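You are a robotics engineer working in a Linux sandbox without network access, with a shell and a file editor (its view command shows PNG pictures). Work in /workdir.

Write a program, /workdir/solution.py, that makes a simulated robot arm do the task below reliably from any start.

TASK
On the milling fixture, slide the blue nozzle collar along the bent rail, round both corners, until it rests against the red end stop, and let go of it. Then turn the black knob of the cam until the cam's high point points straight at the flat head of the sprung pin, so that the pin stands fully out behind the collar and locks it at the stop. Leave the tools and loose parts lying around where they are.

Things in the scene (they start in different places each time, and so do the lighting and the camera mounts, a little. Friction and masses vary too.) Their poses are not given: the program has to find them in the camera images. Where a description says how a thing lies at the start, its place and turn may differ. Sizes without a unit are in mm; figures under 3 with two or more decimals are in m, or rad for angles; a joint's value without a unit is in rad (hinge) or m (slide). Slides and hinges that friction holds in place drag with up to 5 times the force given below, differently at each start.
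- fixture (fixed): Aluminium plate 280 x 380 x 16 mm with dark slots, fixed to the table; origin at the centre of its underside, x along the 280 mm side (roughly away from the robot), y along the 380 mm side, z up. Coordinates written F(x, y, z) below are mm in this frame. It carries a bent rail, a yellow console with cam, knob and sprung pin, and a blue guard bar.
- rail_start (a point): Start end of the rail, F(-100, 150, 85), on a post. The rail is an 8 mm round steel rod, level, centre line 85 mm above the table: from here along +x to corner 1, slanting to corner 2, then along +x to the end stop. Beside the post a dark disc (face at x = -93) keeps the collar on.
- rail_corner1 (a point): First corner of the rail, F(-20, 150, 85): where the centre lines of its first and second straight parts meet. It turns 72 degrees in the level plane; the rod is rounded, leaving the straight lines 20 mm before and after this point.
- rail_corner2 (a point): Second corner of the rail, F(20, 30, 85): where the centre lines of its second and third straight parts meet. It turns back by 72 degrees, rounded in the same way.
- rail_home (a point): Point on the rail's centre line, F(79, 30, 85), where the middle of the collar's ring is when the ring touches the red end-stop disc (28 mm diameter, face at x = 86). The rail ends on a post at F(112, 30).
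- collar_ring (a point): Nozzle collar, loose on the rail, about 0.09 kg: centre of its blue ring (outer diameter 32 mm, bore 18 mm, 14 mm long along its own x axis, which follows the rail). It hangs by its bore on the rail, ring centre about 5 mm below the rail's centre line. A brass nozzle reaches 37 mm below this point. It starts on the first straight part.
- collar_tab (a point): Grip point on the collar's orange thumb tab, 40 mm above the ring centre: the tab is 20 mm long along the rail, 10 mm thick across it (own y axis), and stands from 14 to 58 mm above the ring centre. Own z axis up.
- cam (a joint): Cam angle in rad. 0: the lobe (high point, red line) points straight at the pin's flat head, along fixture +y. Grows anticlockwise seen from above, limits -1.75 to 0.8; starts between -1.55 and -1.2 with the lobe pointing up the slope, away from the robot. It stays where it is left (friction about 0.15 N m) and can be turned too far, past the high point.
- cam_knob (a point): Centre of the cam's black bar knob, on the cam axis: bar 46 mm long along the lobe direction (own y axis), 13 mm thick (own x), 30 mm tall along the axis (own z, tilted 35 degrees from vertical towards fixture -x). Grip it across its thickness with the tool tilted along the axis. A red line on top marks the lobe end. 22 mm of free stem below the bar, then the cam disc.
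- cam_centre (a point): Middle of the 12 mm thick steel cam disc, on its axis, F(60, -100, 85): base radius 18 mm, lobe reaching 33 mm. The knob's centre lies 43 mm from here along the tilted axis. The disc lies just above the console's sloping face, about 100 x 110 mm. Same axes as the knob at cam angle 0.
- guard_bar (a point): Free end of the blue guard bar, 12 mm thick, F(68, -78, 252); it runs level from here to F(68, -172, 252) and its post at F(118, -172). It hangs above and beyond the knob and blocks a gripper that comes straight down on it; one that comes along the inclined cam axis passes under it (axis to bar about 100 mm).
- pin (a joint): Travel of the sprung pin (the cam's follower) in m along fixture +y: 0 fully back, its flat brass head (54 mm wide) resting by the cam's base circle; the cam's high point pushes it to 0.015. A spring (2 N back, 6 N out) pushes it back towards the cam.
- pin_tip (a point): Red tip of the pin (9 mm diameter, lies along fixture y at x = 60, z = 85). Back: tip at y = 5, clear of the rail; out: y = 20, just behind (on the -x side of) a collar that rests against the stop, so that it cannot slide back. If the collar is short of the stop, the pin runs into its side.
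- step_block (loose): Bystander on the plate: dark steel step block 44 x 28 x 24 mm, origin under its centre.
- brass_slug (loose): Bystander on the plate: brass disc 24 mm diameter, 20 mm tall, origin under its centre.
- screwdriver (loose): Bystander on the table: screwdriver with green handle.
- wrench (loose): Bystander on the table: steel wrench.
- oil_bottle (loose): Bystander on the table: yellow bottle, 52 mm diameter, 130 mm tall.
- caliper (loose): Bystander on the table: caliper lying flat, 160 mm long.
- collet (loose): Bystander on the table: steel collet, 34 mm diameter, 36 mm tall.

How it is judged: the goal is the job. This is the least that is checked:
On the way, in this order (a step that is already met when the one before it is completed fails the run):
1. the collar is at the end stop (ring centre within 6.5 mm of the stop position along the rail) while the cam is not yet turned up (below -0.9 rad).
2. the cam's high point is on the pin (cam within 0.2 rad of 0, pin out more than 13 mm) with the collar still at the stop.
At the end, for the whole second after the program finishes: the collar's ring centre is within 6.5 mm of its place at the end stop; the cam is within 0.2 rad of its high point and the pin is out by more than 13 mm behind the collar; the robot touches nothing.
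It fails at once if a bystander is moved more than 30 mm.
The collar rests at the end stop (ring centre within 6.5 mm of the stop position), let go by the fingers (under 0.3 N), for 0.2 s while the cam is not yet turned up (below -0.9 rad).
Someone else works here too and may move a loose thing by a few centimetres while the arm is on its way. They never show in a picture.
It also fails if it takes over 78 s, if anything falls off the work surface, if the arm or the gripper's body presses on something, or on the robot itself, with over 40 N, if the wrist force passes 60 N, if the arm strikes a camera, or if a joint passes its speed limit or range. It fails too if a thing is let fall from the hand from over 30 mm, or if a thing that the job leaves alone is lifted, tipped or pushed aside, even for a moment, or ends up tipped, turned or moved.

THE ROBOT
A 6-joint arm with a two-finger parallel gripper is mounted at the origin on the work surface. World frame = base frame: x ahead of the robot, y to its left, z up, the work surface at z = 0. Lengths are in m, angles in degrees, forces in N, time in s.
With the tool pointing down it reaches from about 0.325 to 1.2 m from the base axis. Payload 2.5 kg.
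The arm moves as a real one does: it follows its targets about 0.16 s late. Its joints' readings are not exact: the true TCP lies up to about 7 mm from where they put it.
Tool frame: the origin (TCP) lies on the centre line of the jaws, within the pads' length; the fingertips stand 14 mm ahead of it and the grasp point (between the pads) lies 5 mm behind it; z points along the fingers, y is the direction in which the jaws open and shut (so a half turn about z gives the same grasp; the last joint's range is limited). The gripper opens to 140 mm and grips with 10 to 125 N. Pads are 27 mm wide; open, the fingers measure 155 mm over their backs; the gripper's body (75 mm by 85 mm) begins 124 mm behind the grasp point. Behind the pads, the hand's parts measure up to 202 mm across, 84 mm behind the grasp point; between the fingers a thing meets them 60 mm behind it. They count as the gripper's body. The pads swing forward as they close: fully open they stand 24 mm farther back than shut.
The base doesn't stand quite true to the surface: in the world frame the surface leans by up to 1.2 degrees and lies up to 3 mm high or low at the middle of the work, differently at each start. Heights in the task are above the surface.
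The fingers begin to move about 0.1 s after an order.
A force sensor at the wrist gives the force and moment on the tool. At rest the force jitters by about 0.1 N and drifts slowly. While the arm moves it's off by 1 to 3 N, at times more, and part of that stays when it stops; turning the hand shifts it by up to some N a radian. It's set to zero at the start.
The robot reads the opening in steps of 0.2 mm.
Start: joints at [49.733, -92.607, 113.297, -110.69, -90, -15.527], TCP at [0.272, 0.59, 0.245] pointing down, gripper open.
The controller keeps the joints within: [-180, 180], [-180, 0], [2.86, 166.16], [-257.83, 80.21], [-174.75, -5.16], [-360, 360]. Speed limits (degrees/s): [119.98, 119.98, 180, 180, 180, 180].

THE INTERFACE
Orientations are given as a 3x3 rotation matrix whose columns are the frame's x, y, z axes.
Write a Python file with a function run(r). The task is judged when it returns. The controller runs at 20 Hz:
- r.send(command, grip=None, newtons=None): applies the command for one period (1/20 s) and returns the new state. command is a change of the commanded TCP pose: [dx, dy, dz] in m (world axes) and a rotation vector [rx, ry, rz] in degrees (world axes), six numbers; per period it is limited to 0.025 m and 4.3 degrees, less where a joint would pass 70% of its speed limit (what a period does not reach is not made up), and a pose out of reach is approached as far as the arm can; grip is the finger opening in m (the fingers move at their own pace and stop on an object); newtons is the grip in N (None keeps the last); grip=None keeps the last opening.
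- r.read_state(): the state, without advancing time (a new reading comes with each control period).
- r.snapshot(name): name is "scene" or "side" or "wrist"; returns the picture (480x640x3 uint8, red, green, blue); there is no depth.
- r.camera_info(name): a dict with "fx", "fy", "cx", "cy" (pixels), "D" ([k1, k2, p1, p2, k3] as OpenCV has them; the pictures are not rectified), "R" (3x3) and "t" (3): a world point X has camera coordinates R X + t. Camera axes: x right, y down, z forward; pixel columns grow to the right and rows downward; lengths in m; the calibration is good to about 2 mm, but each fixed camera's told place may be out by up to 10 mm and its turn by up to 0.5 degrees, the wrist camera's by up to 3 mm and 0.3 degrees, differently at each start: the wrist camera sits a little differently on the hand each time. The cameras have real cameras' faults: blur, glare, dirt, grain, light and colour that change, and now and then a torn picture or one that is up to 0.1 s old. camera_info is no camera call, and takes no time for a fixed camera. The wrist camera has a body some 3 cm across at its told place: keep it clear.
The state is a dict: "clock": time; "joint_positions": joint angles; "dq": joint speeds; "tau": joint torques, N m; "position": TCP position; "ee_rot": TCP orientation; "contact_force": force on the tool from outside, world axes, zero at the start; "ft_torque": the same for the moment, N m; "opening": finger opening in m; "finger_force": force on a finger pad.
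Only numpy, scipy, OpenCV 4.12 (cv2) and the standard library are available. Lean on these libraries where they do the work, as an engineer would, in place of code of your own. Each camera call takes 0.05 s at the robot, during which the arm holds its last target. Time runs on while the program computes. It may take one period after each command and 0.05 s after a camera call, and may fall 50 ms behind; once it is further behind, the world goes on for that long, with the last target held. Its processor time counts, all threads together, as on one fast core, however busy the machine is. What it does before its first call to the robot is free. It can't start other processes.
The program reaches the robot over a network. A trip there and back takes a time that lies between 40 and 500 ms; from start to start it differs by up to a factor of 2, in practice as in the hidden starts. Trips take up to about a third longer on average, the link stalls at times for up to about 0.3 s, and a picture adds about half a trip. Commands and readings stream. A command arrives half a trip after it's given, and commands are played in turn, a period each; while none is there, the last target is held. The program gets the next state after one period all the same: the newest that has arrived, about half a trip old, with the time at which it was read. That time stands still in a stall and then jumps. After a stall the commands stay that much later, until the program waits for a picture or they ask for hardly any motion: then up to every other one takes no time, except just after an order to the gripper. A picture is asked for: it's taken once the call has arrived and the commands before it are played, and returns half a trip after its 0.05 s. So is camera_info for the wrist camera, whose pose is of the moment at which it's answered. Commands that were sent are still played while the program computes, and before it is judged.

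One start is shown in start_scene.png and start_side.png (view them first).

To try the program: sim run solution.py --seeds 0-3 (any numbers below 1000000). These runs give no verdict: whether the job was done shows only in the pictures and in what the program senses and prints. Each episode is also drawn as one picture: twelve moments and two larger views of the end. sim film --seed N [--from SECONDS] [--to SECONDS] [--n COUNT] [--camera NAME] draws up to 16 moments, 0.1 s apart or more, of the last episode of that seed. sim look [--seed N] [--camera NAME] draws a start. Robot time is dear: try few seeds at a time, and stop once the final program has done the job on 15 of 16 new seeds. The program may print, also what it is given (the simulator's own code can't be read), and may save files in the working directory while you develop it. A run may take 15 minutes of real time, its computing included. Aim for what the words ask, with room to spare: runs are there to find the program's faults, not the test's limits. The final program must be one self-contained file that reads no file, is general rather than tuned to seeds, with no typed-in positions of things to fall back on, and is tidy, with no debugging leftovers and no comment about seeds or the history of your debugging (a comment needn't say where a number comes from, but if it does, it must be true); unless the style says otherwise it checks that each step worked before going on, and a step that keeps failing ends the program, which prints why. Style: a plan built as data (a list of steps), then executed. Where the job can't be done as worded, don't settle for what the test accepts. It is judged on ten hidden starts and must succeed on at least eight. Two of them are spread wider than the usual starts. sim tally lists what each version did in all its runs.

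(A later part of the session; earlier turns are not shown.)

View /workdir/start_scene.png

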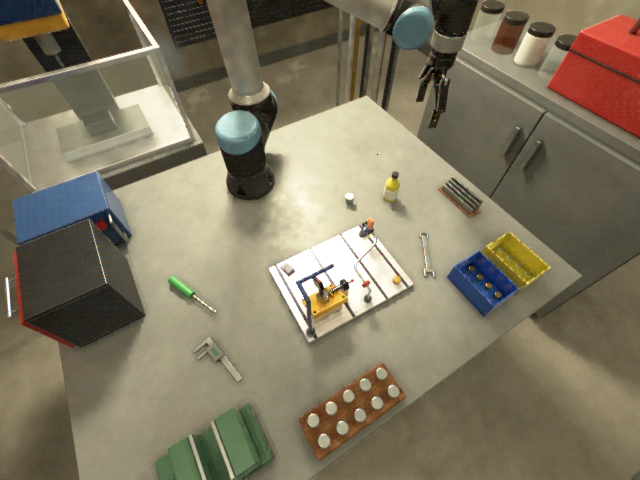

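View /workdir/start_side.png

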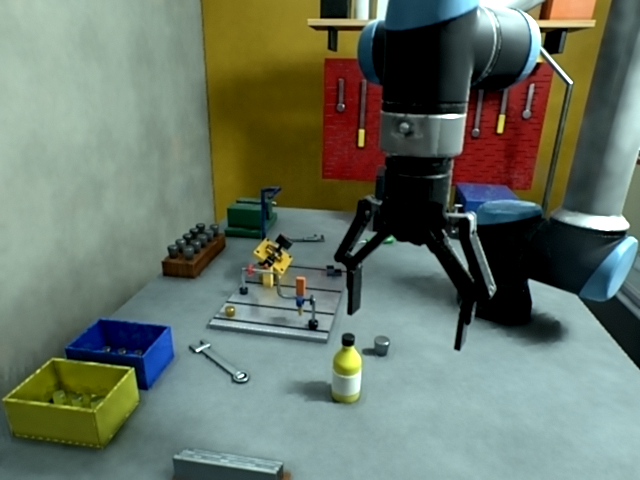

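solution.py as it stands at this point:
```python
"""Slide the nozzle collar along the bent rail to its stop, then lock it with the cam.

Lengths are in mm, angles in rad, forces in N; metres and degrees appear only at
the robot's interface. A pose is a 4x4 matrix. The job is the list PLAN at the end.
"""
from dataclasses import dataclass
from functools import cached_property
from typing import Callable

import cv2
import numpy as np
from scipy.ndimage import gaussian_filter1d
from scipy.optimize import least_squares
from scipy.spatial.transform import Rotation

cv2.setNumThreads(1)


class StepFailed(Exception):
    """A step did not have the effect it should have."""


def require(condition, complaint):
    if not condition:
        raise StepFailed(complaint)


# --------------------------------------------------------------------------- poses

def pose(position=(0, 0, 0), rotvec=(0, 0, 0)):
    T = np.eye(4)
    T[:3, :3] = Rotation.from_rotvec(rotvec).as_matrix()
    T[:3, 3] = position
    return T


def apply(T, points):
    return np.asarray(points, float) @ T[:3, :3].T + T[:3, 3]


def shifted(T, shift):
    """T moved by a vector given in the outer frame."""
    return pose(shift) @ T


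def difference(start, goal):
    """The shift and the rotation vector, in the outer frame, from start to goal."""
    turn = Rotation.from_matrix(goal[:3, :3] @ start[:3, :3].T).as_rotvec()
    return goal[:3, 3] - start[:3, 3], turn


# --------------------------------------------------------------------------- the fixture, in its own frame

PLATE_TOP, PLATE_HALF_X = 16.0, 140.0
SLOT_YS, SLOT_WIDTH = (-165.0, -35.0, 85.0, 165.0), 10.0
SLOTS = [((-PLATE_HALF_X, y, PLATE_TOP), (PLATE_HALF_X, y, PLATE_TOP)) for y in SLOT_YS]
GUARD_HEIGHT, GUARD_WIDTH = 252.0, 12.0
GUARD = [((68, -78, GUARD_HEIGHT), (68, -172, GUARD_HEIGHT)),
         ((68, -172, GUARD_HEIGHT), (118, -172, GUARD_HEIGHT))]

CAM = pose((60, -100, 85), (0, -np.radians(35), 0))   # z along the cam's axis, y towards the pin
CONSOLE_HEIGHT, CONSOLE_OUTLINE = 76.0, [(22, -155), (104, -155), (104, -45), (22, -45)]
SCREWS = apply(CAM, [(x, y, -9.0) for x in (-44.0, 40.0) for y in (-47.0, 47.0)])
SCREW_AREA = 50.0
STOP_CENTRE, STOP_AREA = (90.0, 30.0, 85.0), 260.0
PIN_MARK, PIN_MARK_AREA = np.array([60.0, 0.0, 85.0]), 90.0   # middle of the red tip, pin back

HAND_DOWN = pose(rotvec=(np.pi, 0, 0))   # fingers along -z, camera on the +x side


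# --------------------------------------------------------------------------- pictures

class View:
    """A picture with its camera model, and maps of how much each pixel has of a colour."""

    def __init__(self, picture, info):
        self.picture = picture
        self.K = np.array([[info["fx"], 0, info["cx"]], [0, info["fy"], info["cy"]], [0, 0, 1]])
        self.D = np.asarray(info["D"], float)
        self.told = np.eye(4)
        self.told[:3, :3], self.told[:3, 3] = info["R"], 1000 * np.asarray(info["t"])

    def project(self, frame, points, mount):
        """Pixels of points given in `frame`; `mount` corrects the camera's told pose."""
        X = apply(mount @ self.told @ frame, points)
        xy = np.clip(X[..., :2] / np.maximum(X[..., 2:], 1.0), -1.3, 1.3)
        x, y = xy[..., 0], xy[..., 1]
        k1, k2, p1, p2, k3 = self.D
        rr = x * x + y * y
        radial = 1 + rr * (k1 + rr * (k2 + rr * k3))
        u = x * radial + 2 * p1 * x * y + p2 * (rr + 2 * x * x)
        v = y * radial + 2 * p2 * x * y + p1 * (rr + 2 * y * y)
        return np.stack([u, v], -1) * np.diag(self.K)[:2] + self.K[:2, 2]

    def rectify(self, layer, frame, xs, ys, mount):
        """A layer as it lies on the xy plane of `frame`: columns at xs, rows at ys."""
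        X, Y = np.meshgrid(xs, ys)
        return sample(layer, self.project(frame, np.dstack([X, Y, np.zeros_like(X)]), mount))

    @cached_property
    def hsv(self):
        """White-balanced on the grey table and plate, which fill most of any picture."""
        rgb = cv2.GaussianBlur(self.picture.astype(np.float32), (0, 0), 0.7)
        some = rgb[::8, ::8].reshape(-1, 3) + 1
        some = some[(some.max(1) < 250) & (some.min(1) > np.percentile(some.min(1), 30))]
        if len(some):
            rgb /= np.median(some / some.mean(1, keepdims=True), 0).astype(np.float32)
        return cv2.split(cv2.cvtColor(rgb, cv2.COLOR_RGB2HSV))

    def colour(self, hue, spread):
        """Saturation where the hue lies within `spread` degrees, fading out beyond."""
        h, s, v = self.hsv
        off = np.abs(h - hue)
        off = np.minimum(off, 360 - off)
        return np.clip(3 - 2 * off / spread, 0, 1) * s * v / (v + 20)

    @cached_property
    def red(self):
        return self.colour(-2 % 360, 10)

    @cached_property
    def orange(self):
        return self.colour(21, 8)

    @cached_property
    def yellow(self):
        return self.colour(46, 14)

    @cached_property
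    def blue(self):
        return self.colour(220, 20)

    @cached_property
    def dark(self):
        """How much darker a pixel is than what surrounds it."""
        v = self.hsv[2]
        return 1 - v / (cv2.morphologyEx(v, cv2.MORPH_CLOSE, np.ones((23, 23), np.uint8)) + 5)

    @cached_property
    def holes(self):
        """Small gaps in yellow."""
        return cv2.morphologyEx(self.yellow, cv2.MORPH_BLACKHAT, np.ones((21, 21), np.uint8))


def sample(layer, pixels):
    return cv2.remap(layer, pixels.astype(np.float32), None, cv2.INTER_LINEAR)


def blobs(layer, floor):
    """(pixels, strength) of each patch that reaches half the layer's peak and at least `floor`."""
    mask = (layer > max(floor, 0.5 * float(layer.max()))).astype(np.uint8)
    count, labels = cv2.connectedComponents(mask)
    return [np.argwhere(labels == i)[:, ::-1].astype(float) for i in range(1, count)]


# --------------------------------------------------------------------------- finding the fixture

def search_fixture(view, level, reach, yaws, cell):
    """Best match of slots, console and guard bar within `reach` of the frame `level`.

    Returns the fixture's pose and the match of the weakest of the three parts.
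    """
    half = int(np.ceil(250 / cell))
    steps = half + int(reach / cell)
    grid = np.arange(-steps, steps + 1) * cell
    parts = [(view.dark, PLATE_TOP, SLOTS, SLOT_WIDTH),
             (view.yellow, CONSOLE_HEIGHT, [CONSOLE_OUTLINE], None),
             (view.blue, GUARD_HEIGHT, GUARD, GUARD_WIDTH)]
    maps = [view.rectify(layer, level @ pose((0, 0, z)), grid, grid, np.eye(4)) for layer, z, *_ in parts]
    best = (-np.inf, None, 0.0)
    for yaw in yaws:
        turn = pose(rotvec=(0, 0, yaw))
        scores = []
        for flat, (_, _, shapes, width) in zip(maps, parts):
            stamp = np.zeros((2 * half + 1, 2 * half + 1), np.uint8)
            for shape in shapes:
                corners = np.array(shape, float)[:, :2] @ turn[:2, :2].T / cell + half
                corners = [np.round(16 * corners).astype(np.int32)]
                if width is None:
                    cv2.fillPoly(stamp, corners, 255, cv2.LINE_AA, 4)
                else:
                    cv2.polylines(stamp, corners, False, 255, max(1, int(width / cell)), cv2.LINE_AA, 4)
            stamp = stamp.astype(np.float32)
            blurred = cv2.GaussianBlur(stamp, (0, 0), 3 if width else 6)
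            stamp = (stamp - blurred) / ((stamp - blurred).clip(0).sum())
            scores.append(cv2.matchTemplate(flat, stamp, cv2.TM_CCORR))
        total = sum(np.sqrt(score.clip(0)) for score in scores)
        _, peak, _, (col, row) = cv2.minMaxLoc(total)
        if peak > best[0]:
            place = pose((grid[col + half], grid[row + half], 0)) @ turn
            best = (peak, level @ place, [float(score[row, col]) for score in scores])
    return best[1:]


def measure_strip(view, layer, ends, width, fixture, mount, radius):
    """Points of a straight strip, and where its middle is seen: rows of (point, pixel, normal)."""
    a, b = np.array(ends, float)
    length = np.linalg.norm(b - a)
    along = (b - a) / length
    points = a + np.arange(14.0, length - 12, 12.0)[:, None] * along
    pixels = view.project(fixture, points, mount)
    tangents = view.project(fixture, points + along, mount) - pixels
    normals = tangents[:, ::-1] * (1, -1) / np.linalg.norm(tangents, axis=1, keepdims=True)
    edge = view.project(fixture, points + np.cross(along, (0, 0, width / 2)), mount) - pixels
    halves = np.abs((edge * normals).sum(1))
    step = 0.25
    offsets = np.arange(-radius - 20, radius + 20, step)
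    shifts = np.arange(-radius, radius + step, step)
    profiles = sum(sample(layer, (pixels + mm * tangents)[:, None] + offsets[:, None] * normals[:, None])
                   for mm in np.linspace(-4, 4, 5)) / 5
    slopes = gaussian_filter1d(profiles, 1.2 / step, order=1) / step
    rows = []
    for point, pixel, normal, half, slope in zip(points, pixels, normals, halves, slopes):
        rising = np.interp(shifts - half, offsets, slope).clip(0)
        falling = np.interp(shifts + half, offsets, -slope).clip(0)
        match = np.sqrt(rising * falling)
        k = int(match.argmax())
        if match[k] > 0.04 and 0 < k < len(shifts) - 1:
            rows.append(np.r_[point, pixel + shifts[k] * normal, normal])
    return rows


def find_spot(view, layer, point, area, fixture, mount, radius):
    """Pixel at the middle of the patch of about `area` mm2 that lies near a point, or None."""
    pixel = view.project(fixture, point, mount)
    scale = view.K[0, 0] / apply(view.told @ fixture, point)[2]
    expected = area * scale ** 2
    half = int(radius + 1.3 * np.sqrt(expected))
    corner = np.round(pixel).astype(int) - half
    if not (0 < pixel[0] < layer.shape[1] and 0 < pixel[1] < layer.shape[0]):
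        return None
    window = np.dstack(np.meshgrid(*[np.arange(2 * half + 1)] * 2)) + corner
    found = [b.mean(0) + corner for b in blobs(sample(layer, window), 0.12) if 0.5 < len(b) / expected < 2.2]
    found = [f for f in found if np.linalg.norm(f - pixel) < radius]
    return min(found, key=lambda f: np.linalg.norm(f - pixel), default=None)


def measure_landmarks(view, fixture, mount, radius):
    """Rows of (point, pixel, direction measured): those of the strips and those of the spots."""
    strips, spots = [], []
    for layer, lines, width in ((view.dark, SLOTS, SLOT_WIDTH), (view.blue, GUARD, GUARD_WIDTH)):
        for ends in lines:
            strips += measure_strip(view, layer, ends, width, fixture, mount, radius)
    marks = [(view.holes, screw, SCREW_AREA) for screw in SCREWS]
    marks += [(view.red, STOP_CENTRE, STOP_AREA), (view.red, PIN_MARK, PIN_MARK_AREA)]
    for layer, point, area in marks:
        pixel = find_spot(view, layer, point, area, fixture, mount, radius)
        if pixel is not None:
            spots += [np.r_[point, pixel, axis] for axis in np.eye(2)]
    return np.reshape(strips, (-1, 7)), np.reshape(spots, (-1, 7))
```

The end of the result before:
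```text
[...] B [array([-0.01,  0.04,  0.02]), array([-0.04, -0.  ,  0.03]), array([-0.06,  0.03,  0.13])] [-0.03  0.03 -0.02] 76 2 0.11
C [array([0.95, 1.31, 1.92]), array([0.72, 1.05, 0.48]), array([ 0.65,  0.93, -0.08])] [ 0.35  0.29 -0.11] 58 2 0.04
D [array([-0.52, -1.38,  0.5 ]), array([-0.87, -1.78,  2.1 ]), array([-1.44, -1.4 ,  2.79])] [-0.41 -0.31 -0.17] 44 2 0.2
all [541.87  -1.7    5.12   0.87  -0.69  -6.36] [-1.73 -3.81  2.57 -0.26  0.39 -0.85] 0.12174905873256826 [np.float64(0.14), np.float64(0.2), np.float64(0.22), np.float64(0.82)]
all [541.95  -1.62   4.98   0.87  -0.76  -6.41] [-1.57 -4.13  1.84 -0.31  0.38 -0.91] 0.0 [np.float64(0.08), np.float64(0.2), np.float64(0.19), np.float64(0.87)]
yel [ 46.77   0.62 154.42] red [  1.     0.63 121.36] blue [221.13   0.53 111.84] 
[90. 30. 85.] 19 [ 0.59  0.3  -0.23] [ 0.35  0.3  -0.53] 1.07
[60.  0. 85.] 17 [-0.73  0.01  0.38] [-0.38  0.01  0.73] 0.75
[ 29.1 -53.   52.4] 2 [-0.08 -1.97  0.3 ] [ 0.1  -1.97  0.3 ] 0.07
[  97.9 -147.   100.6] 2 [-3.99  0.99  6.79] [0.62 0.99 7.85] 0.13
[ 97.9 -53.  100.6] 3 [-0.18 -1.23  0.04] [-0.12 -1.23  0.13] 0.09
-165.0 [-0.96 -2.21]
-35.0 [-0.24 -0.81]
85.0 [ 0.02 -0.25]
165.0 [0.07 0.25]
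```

```bash
cd /workdir; cat > dev/f.py <<'E'
import pickle,glob,sys,time;sys.path.insert(0,'.')
from solution import *
fits=pickle.load(open('dev/data/fits.pkl','rb'))
fs=sorted(glob.glob('dev/data/p2_*'))
out=[]
for i in (1,):
  v,F0=pickle.load(open(fs[i],'rb'));V=[View(im,ci) for t,ci,im,s in v[1:]];F,M=fits[i]
  for vv in V:
    im=cv2.resize(vv.picture[:400,100:620,::-1],None,fx=2,fy=2,interpolation=cv2.INTER_CUBIC)
    P=lambda u:tuple(np.round((u-(100,0))*2+.5).astype(int))
    for r in np.vstack(measure_landmarks(vv,F,M,5)):
        u=vv.project(F,r[:3],M);d=((r[3:5]-u)@r[5:])*r[5:]
        cv2.line(im,P(u),P(u+10*d),(0,255,0),1);cv2.circle(im,P(u),1,(0,0,255),-1)
    for s in SCREWS: cv2.circle(im,P(vv.project(F,s,M)),2,(255,0,255),-1)
    out.append(im)
    sc=vv.K[0,0]/apply(vv.told@F,SCREWS[0])[2]
    u=vv.project(F,SCREWS[0],M).astype(int)
    if u.min()>15:print([len(b)/sc**2 for b in blobs(vv.holes[u[1]-12:u[1]+12,u[0]-12:u[0]+12],.12)])
cv2.imwrite('dev/v.png',np.vstack([np.hstack(out[:2]),np.hstack(out[2:])]))
E
python3 dev/f.py
```

View /workdir/dev/v.png

```text
[]
[np.float64(4.410383134660185)]
Traceback (most recent call last):
  File "/workdir/dev/f.py", line 18, in <module>
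    if u.min()>15:print([len(b)/sc**2 for b in blobs(vv.holes[u[1]-12:u[1]+12,u[0]-12:u[0]+12],.12)])
                                               ~~~~~^^^^^^^^^^^^^^^^^^^^^^^^^^^^^^^^^^^^^^^^^^^^^^^
  File "/workdir/solution.py", line 151, in blobs
    mask = (layer > max(floor, 0.5 * float(layer.max()))).astype(np.uint8)
                                           ~~~~~~~~~^^
ValueError: zero-size array to reduction operation maximum which has no identity
```

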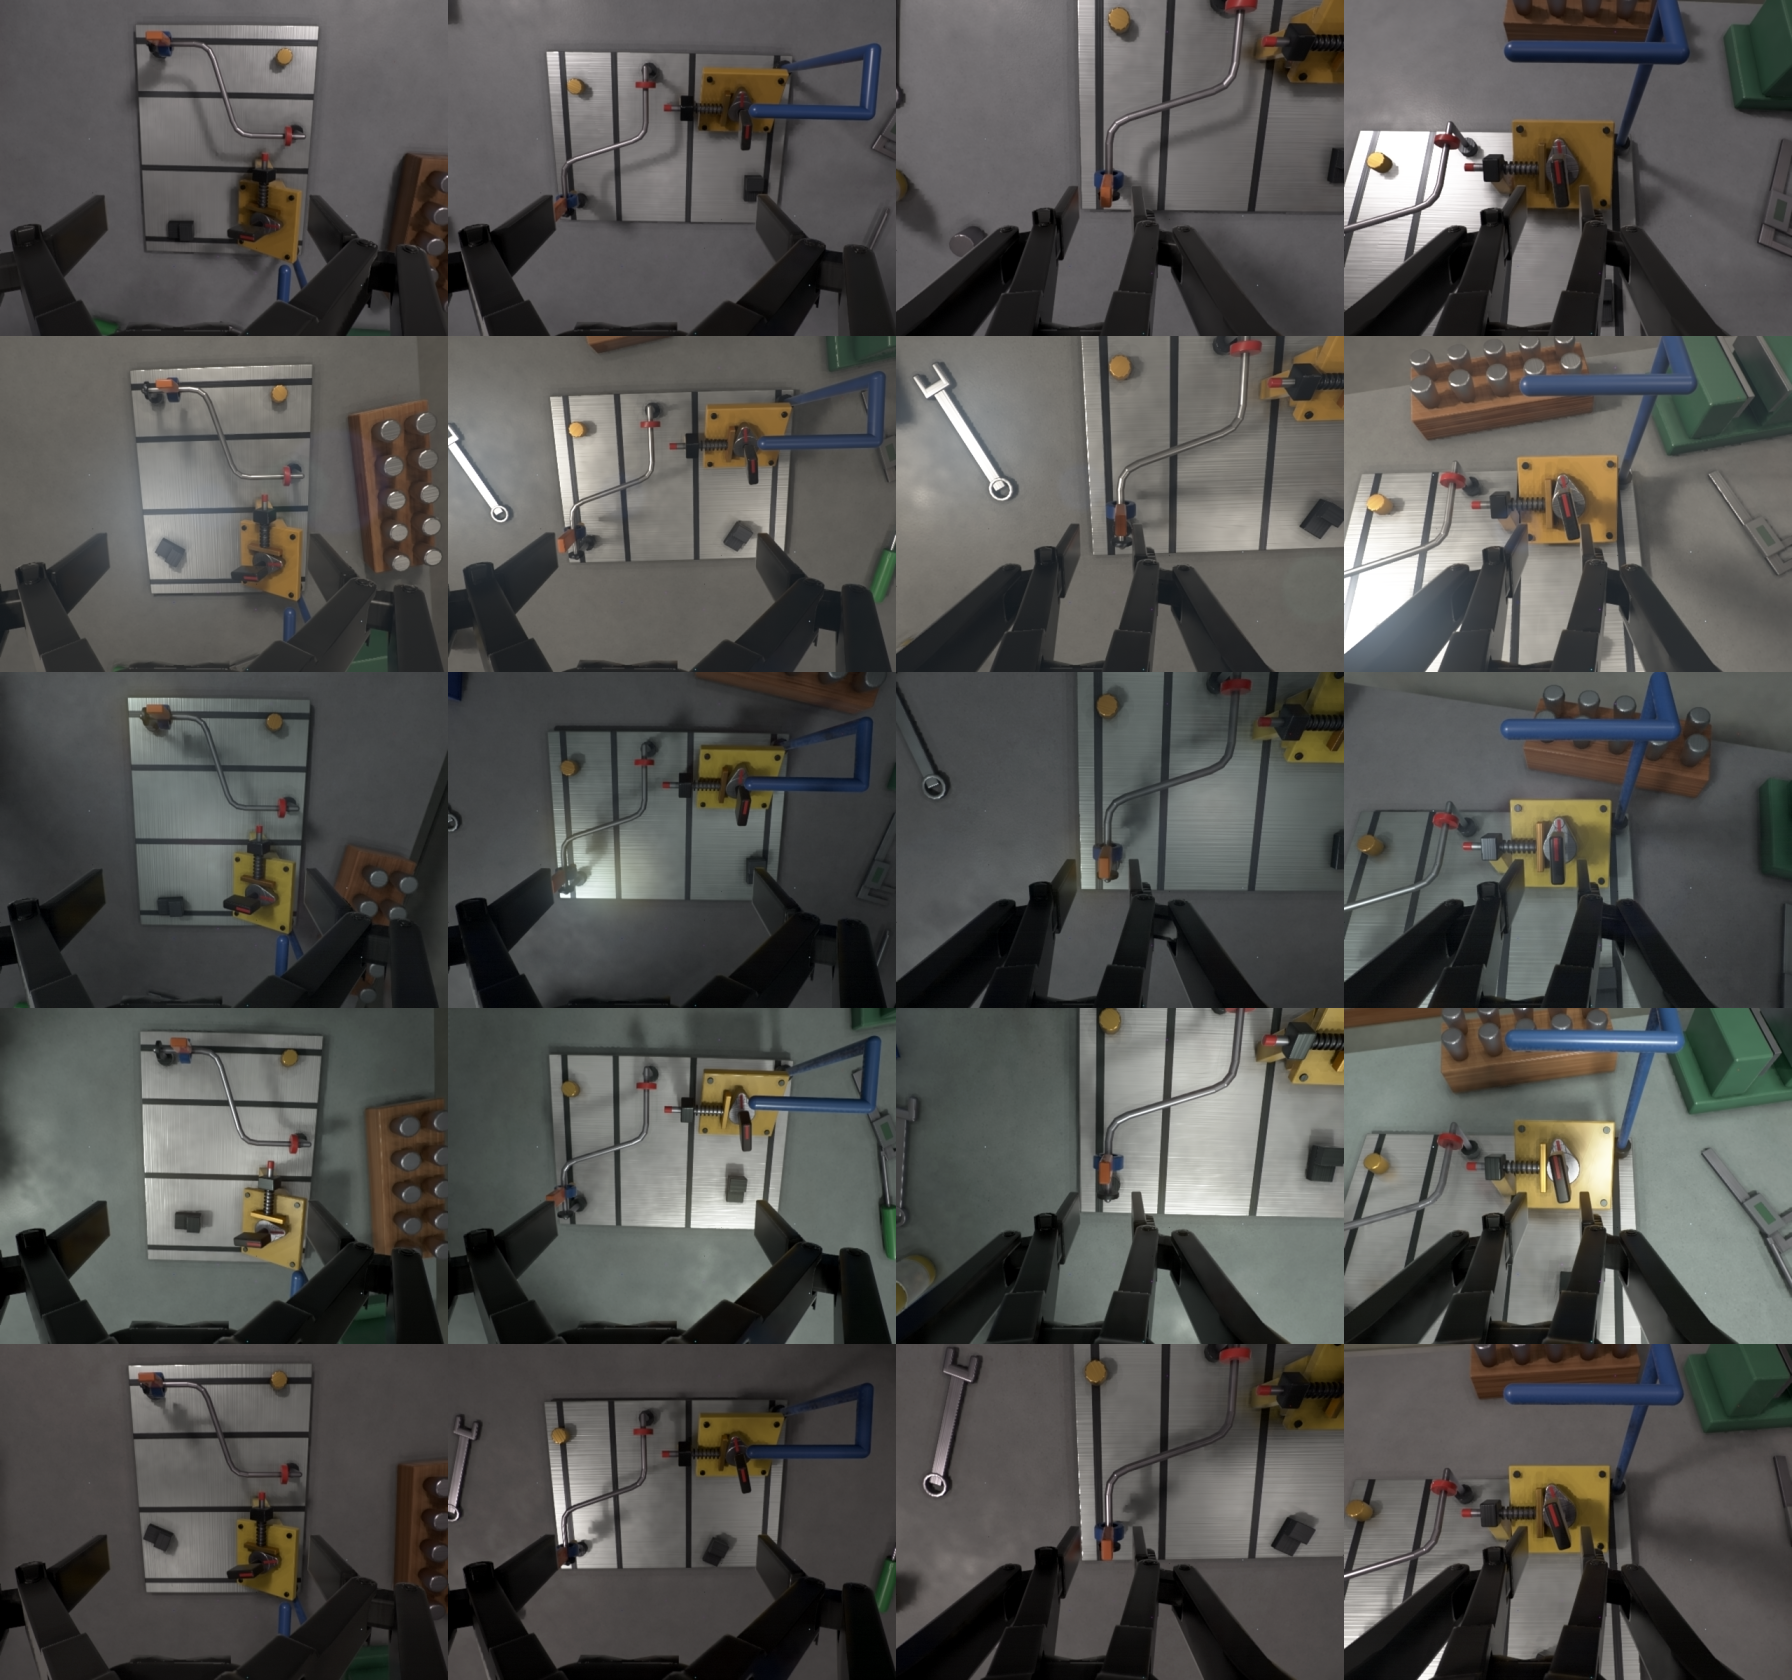

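```bash
cd /workdir; python3 - <<'E'
s=open('solution.py').read()
s=s.replace('''        return cv2.morphologyEx(self.yellow, cv2.MORPH_BLACKHAT, np.ones((21, 21), np.uint8))
''','''        bright = self.yellow * self.hsv[2]
        filled = cv2.morphologyEx(bright, cv2.MORPH_CLOSE, np.ones((19, 19), np.uint8))
        return (filled - bright) / (filled + 30)
''')
s=s.replace('''            rows.append(np.r_[point, pixel + shifts[k] * normal, normal])''','''            before, peak, after = match[k - 1:k + 2]
            shift = shifts[k] + step * (after - before) / (2 * (2 * peak - before - after) + 1e-9)
            rows.append(np.r_[point, pixel + shift * normal, normal])''')
open('solution.py','w').write(s)
E
sed -i 's/    if u.min()>15:/    if u.min()>15 and u[0]<620:/' dev/f.py; python3 dev/e.py | tail -32; python3 dev/f.py
```

View /workdir/dev/v.png

```text
D [array([-1.81, -0.93, -2.68]), array([-2.35, -1.51,  0.51]), array([-3.44, -1.01,  0.94])] [-0.5  -0.89 -0.24] 39 5 0.4
all [609.98   3.85   3.32  -0.02   0.39  10.49] [-4.33  1.79  0.49 -0.07  0.27 -0.93] 0.028216906203278356 [np.float64(0.12), np.float64(0.14), np.float64(0.17), np.float64(0.42)]
all [610.05   3.9    3.11  -0.01   0.34  10.48] [-4.24  1.47  0.2  -0.12  0.27 -0.95] 0.0 [np.float64(0.12), np.float64(0.15), np.float64(0.16), np.float64(0.42)]
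yel [ 45.62   0.51 125.14] red [359.43   0.56 127.43] blue [218.22   0.49 124.77] 
scene [590. -30.   0.   0.   0.  -9.] coarse [607.78 -32.82   0.     0.     0.   -11.  ] [0.29 0.28 0.29] 
AB [604.12 -33.85   4.7   -0.29  -0.03 -10.45] mount [-1.01 -0.27 -0.06 -0.12  0.06  0.03] [(73, 5), (73, 6)] [np.float64(0.1), np.float64(0.06)]
A [array([ 0.13, -0.11,  1.15]), array([ 0.1 , -0.14,  0.31]), array([ 0.22, -0.2 ,  0.22])] [ 0.12  0.24 -0.01] 72 5 0.08
B [array([-0.05,  0.14, -0.78]), array([-0.03,  0.16, -0.72]), array([-0.  ,  0.18, -0.57])] [-0.06  0.02  0.01] 74 6 0.12
C [array([-0.05,  1.47,  1.69]), array([-0.15,  1.36,  0.1 ]), array([-0.08,  1.15, -0.6 ])] [ 0.41  0.3  -0.05] 54 1 0.06
D [array([-0.57, -1.42, -1.07]), array([-0.62, -1.46,  0.68]), array([-0.77, -1.04,  2.01])] [-0.64 -0.17 -0.02] 45 5 0.23
all [604.28 -33.96   8.    -0.19  -0.38 -11.74] [-2.8  -3.84  1.72 -0.44  0.38 -1.28] -0.19541912498770447 [np.float64(0.11), np.float64(0.14), np.float64(0.11), np.float64(0.44)]
all [604.26 -33.97   8.09  -0.17  -0.36 -11.74] [-2.82 -3.8   2.62 -0.43  0.38 -1.27] 0.0 [np.float64(0.09), np.float64(0.12), np.float64(0.11), np.float64(0.43)]
yel [ 32.48   0.22 251.69] red [  1.01   0.64 116.16] blue [222.61   0.29 197.16] 
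scene [540.  -5.   0.   0.   0.  -6.] coarse [546.28  -2.64   0.     0.     0.    -7.  ] [0.31 0.32 0.31] 
AB [541.8   -2.48   2.48   0.76  -0.52  -5.49] mount [-0.37 -0.8  -0.18  0.07  0.1   0.03] [(73, 5), (75, 6)] [np.float64(0.07), np.float64(0.1)]
A [array([-0.05, -0.07,  0.34]), array([-0.03, -0.04,  0.26]), array([-0.01, -0.09,  0.12])] [ 0.06 -0.01  0.01] 73 5 0.07
B [array([ 0.03,  0.03, -0.16]), array([ 0.01,  0.01, -0.15]), array([-0.01,  0.02, -0.13])] [-0.01  0.   -0.01] 75 6 0.1
C [array([0.93, 1.53, 1.68]), array([0.68, 1.25, 0.17]), array([ 0.65,  1.17, -0.17])] [ 0.28  0.38 -0.12] 57 2 0.09
D [array([-0.93, -1.48,  0.59]), array([-0.92, -1.47,  1.07]), array([-0.88, -1.29,  1.78])] [-0.29  0.06  0.  ] 45 5 0.14
all [541.88  -1.98   5.09   1.05  -0.83  -6.5 ] [-1.77 -4.54  1.56 -0.32  0.38 -1.01] -0.05494569443564799 [np.float64(0.09), np.float64(0.25), np.float64(0.2), np.float64(0.71)]
all [541.89  -1.97   5.21   1.09  -0.83  -6.52] [-1.8  -4.59  1.82 -0.32  0.38 -1.02] 0.0 [np.float64(0.09), np.float64(0.24), np.float64(0.2), np.float64(0.65)]
yel [ 46.62   0.62 154.23] red [  1.2    0.62 109.68] blue [221.25   0.53 110.18] 
[ 29.1 -53.   52.4] 10 [ 1.01 -1.27  1.01] [ 1.41 -1.27  0.25] 0.26
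[  97.9 -147.   100.6] 15 [-0.04  0.13 -0.81] [-0.49  0.13 -0.64] 0.28
[ 97.9 -53.  100.6] 15 [-0.12 -1.43 -0.45] [-0.35 -1.43 -0.3 ] 0.22
[90. 30. 85.] 19 [ 0.44  0.52 -0.35] [ 0.16  0.52 -0.54] 1.12
[60.  0. 85.] 17 [-0.82  0.18  0.36] [-0.47  0.18  0.76] 0.76
[  29.1 -147.    52.4] 9 [1.16 0.34 1.35] [1.72 0.34 0.44] 0.35
-165.0 [-0.82 -1.47]
-35.0 [-0.22 -0.72]
85.0 [ 0.07 -0.25]
165.0 [0.05 0.24]
[np.float64(2.6462702555790374)]
[np.float64(20.92997742749758)]
[np.float64(43.445805824132606)]
```

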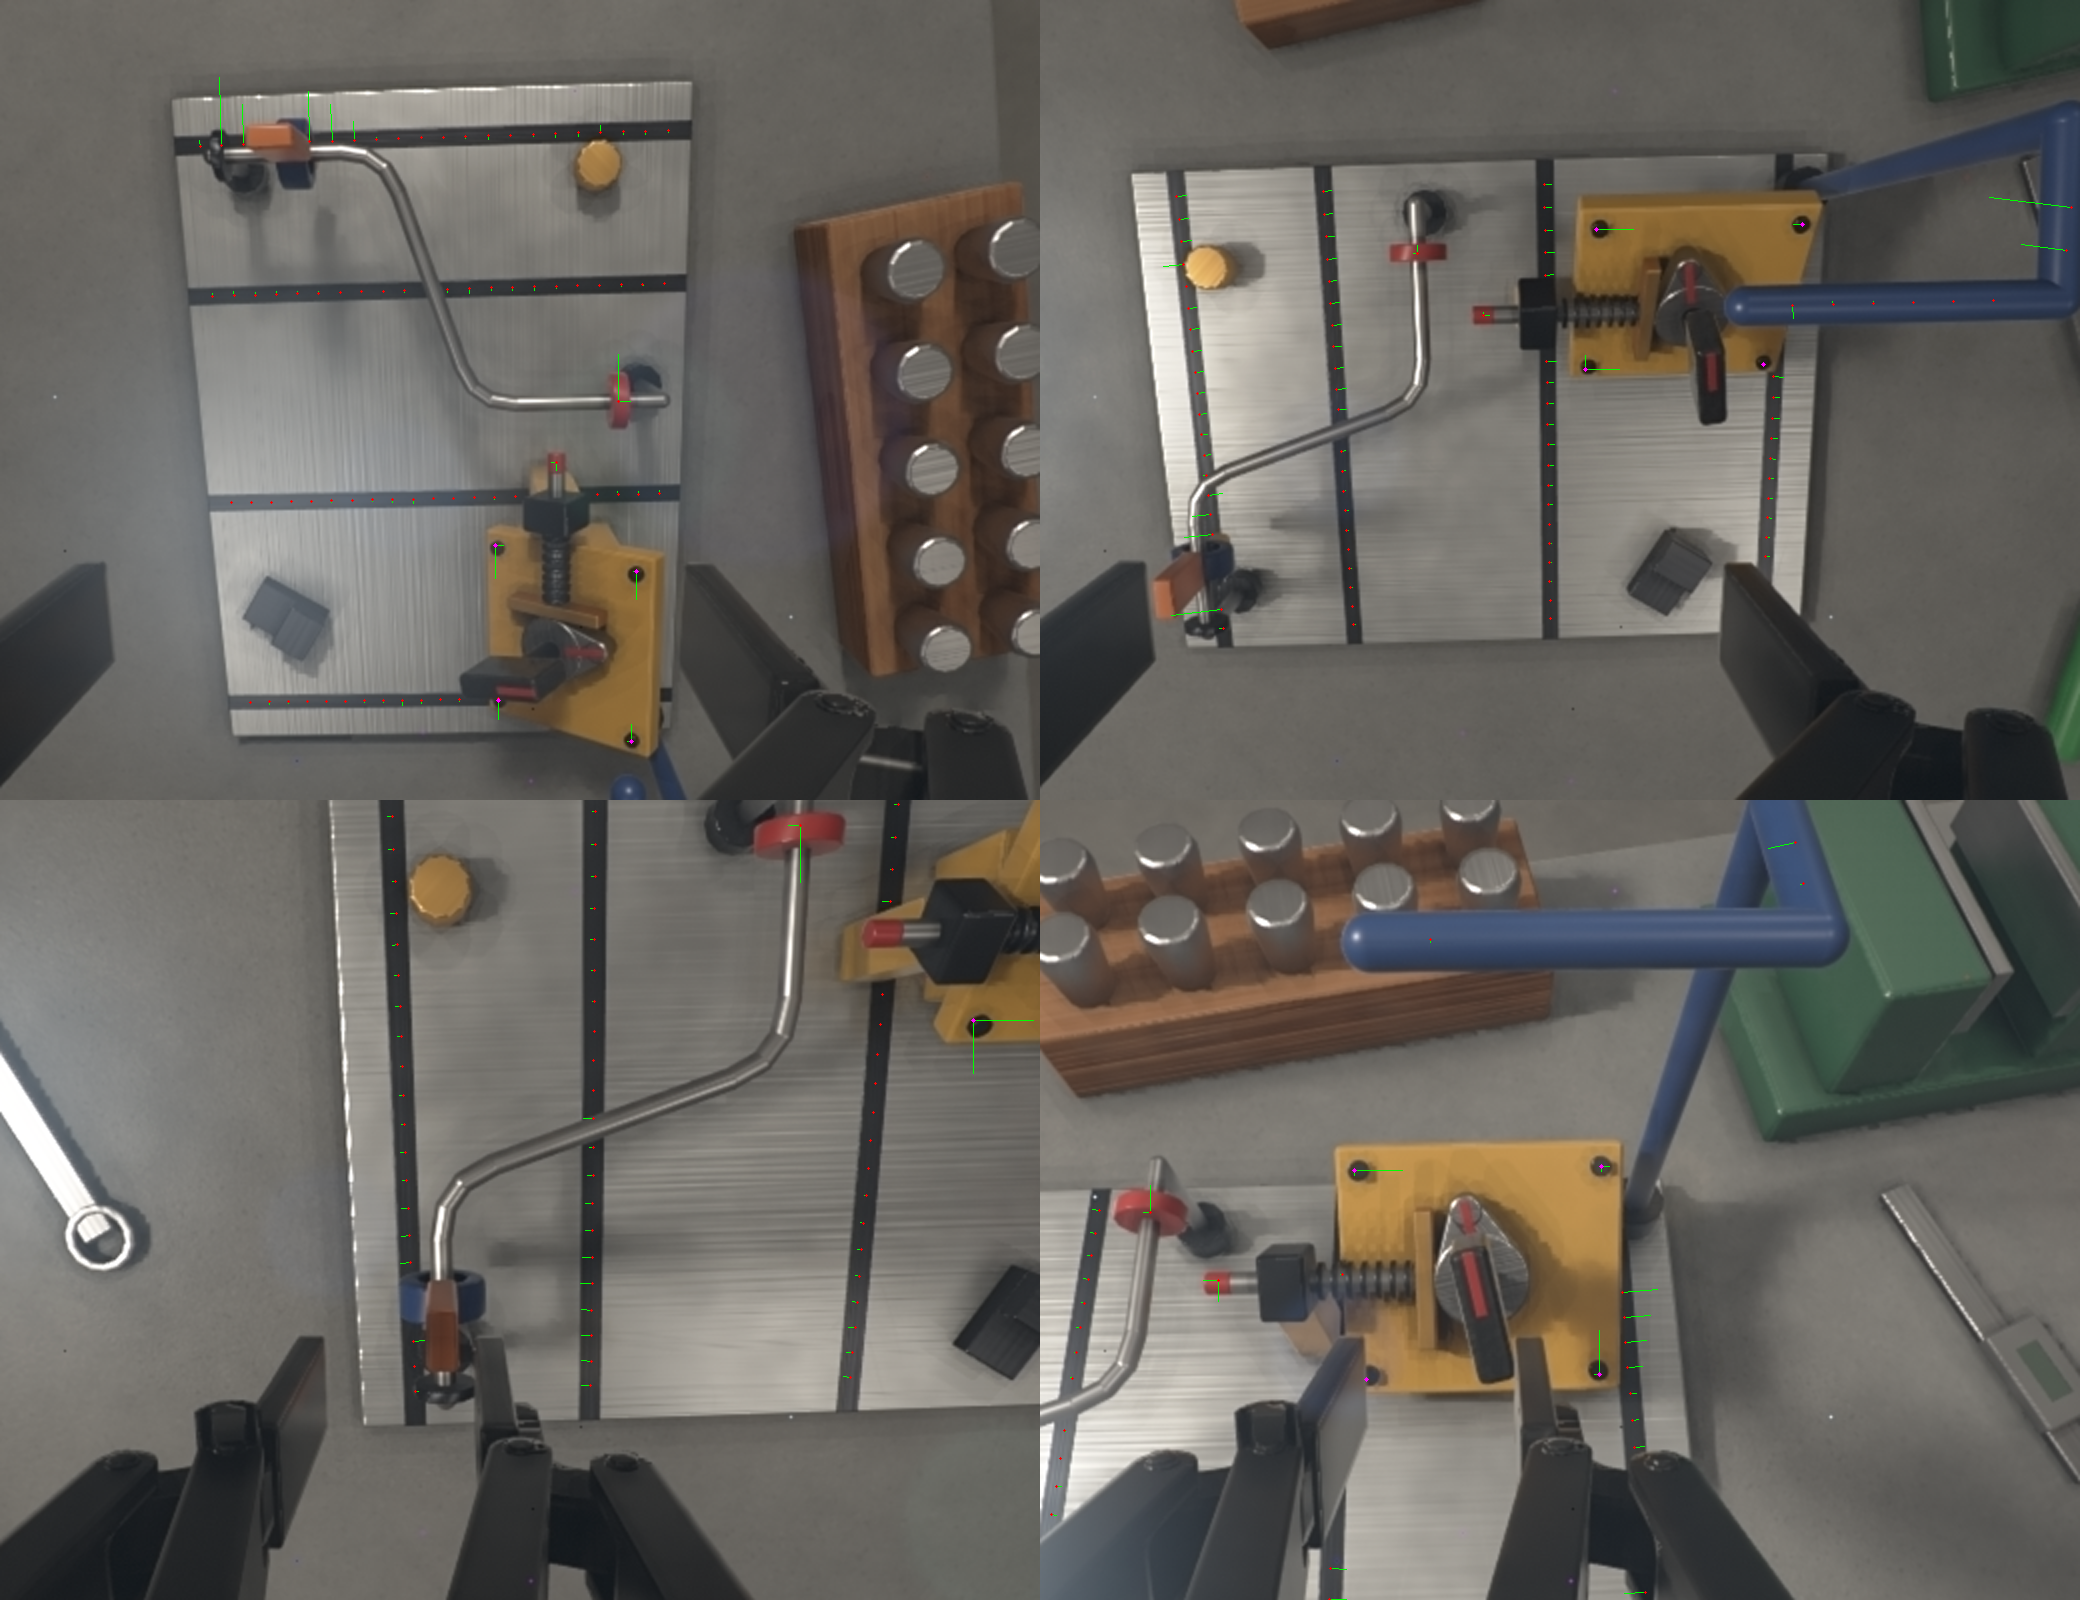

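```bash
cd /workdir; cat > dev/g.py <<'E'
import pickle,glob,sys,time;sys.path.insert(0,'.')
from solution import *
np.set_printoptions(precision=2,suppress=True,linewidth=170)
fits=pickle.load(open('dev/data/fits.pkl','rb'))
fs=sorted(glob.glob('dev/data/p2_*'))
DH=[(0,180.7,90),(-612.7,0,0),(-571.55,0,0),(0,174.15,90),(0,119.85,-90),(0,116.55,0)]
def fk(q):
    T=pose(rotvec=(0,0,np.pi))
    for (a,d,al),t in zip(DH,np.radians(q)):
        T=T@pose((0,0,d),(0,0,t))@pose((a,0,0),(np.radians(al),0,0))
    return T
D=[]
marks=np.vstack([SCREWS,STOP_CENTRE,PIN_MARK])
for f,(F,M) in zip(fs,fits):
    v,F0=pickle.load(open(f,'rb'));L=[]
    for t,ci,im,s in v[1:]:
        V=View(im,ci);a,b=measure_landmarks(V,F,M,6);r=np.vstack([a,b])
        idx=np.full(len(r),10)
        for k,y in enumerate(SLOT_YS): idx[(r[:,1]==y)&(r[:,2]==16)]=k
        for k,m in enumerate(marks): idx[np.linalg.norm(r[:,:3]-m,axis=1)<.01]=4+k
        w=np.where(idx<4,1,np.where(idx<8,2,1))
        L.append((V,V.told.copy(),r,idx,w,s['joint_positions']))
    D.append((F,L))
    print(apply(np.linalg.inv(fk(s['joint_positions'])),s['position']*1000), fk(s['joint_positions'])[:3,3])
def solve(joints,intr):
  def res(x):
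    dm=np.zeros((11,3));dm[:4,1]=x[:4];dm[4:10]=x[4:22].reshape(6,3);out=[x[4:16]/3,x[16:22]/.7,x[22:26]/(2 if intr else .001)]
    for i,(F,L) in enumerate(D):
        y=x[26+18*i:44+18*i];f=F@pose(y[:3],np.radians(y[3:6]));m=pose(y[6:9],np.radians(y[9:12]))
        out+=[y[6:9]/2,y[9:12]/.2,y[12:]/(.15 if joints else .0001)]
        for V,told,r,idx,w,q in L:
            V.told=told@fk(q)@np.linalg.inv(fk(q+y[12:]))
            u=V.project(f,r[:,:3]+dm[idx],m);c=V.K[:2,2]
            u=(u-c)*(1+x[22:24]/100)+c+x[24:26]
            out.append(((u-r[:,3:5])*r[:,5:]).sum(1)*w)
    return np.concatenate(out)
  s=least_squares(res,np.zeros(26+18*len(D)),loss='soft_l1',f_scale=.3,max_nfev=30,x_scale='jac');x=s.x
  print('\njoints',joints,'intr',intr,'cost',s.cost,np.median(abs(s.fun)));print('slots',SLOT_YS+x[:4],'intr',x[22:26])
  P=marks+x[4:22].reshape(6,3);print(apply(np.linalg.inv(CAM),P[:4]),P[4:])
  for i in range(len(D)):print(D[i][0][2,3]+x[28+18*i],x[32+18*i:44+18*i])
solve(0,0);solve(1,0);solve(1,1)
E
time python3 dev/g.py
```

```text
[ -0.28  -0.19 228.88] [ 394.19 -107.27  364.95]
[ -0.05  -0.27 228.8 ] [ 460.92 -129.53  364.84]
[ -0.18  -0.3  228.85] [ 497.48 -121.34  364.86]
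[ -0.09  -0.24 228.8 ] [ 439.78 -107.53  364.86]
[ -0.18  -0.16 228.83] [394.08 -90.4  364.93]

joints 0 intr 0 cost 111.21533828698665 0.1524037846272896
slots [-165.44  -34.46   86.4   167.1 ] intr [ 0. -0.  0. -0.]
[[-43.94 -46.84  -9.06]
 [-42.71  46.22  -6.95]
 [ 39.04 -47.08  -9.77]
 [ 39.41  46.1   -8.73]] [[90.05 31.38 85.37]
 [58.72  0.71 85.63]]
3.5044633937437957 [-0.64 -0.43  1.03 -0.22  0.02 -0.58  0.   -0.    0.    0.   -0.    0.  ]
3.6025871860126957 [-0.35  1.36  3.7  -0.15  0.18 -0.29  0.    0.    0.    0.   -0.    0.  ]
0.5848856137311125 [-3.15  2.04  0.57 -0.09  0.09 -0.44  0.    0.    0.    0.   -0.    0.  ]
6.716163690463837 [-1.03 -1.33  4.78 -0.16  0.11 -0.68 -0.   -0.    0.    0.   -0.    0.  ]
4.550094937326906 [-0.25 -3.17  4.23 -0.15  0.15 -0.48  0.    0.    0.    0.   -0.    0.  ]

joints 1 intr 0 cost 84.8600699621433 0.08269056488065528
slots [-165.74  -35.78   84.25  164.37] intr [-0. -0.  0.  0.]
[[-41.49 -46.8   -7.52]
 [-42.04  44.97  -7.83]
 [ 39.89 -47.18  -8.68]
 [ 40.11  44.83  -8.17]] [[90.8  29.65 85.32]
 [59.49 -0.71 85.65]]
0.8083876289304337 [-0.28 -0.1  -0.98 -0.19 -0.06 -0.14 -0.   -0.09  0.33  0.16 -0.02  0.03]
0.1325320389504432 [ 0.13  1.79  1.28 -0.1   0.09  0.04  0.   -0.01  0.3   0.2   0.02 -0.01]
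-1.200372412482027 [-2.51  0.92  0.16 -0.19  0.01 -0.13 -0.    0.01  0.32  0.19 -0.03  0.05]
1.691678088032777 [-0.65 -1.12  1.63 -0.17  0.03 -0.11  0.   -0.01  0.39  0.12 -0.02  0.06]
0.90340547782389 [ 0.04 -2.13  1.4  -0.04  0.06  0.01 -0.   -0.03  0.29  0.23 -0.03  0.  ]

joints 1 intr 1 cost 83.96904010388974 0.08564310773401906
slots [-165.64  -35.57   84.54  164.68] intr [-0.2  -0.22  0.75  0.69]
[[-41.47 -46.75  -7.9 ]
 [-41.89  45.12  -7.97]
 [ 40.1  -47.12  -8.76]
 [ 40.29  44.95  -8.27]] [[91.01 29.83 85.31]
 [59.65 -0.54 85.64]]
0.3935520600985223 [-0.47  0.02 -1.94 -0.1  -0.13 -0.15  0.   -0.07  0.32  0.11 -0.02  0.03]
-0.17975426357533486 [-0.1   1.83  0.34 -0.02  0.03  0.03  0.   -0.    0.31  0.15  0.01 -0.01]
-1.1383655895226434 [-2.86  1.22 -0.69 -0.07 -0.04 -0.17 -0.    0.01  0.3   0.15 -0.03  0.04]
1.4905900299324717 [-1.1  -1.05  0.65 -0.08 -0.01 -0.13  0.   -0.01  0.38  0.07 -0.06  0.05]
0.42666882145613183 [-0.21 -2.1   0.4   0.04  0.    0.    0.   -0.02  0.29  0.17 -0.05  0.  ]

real	2m31.067s
user	2m53.499s
sys	0m0.418s
```

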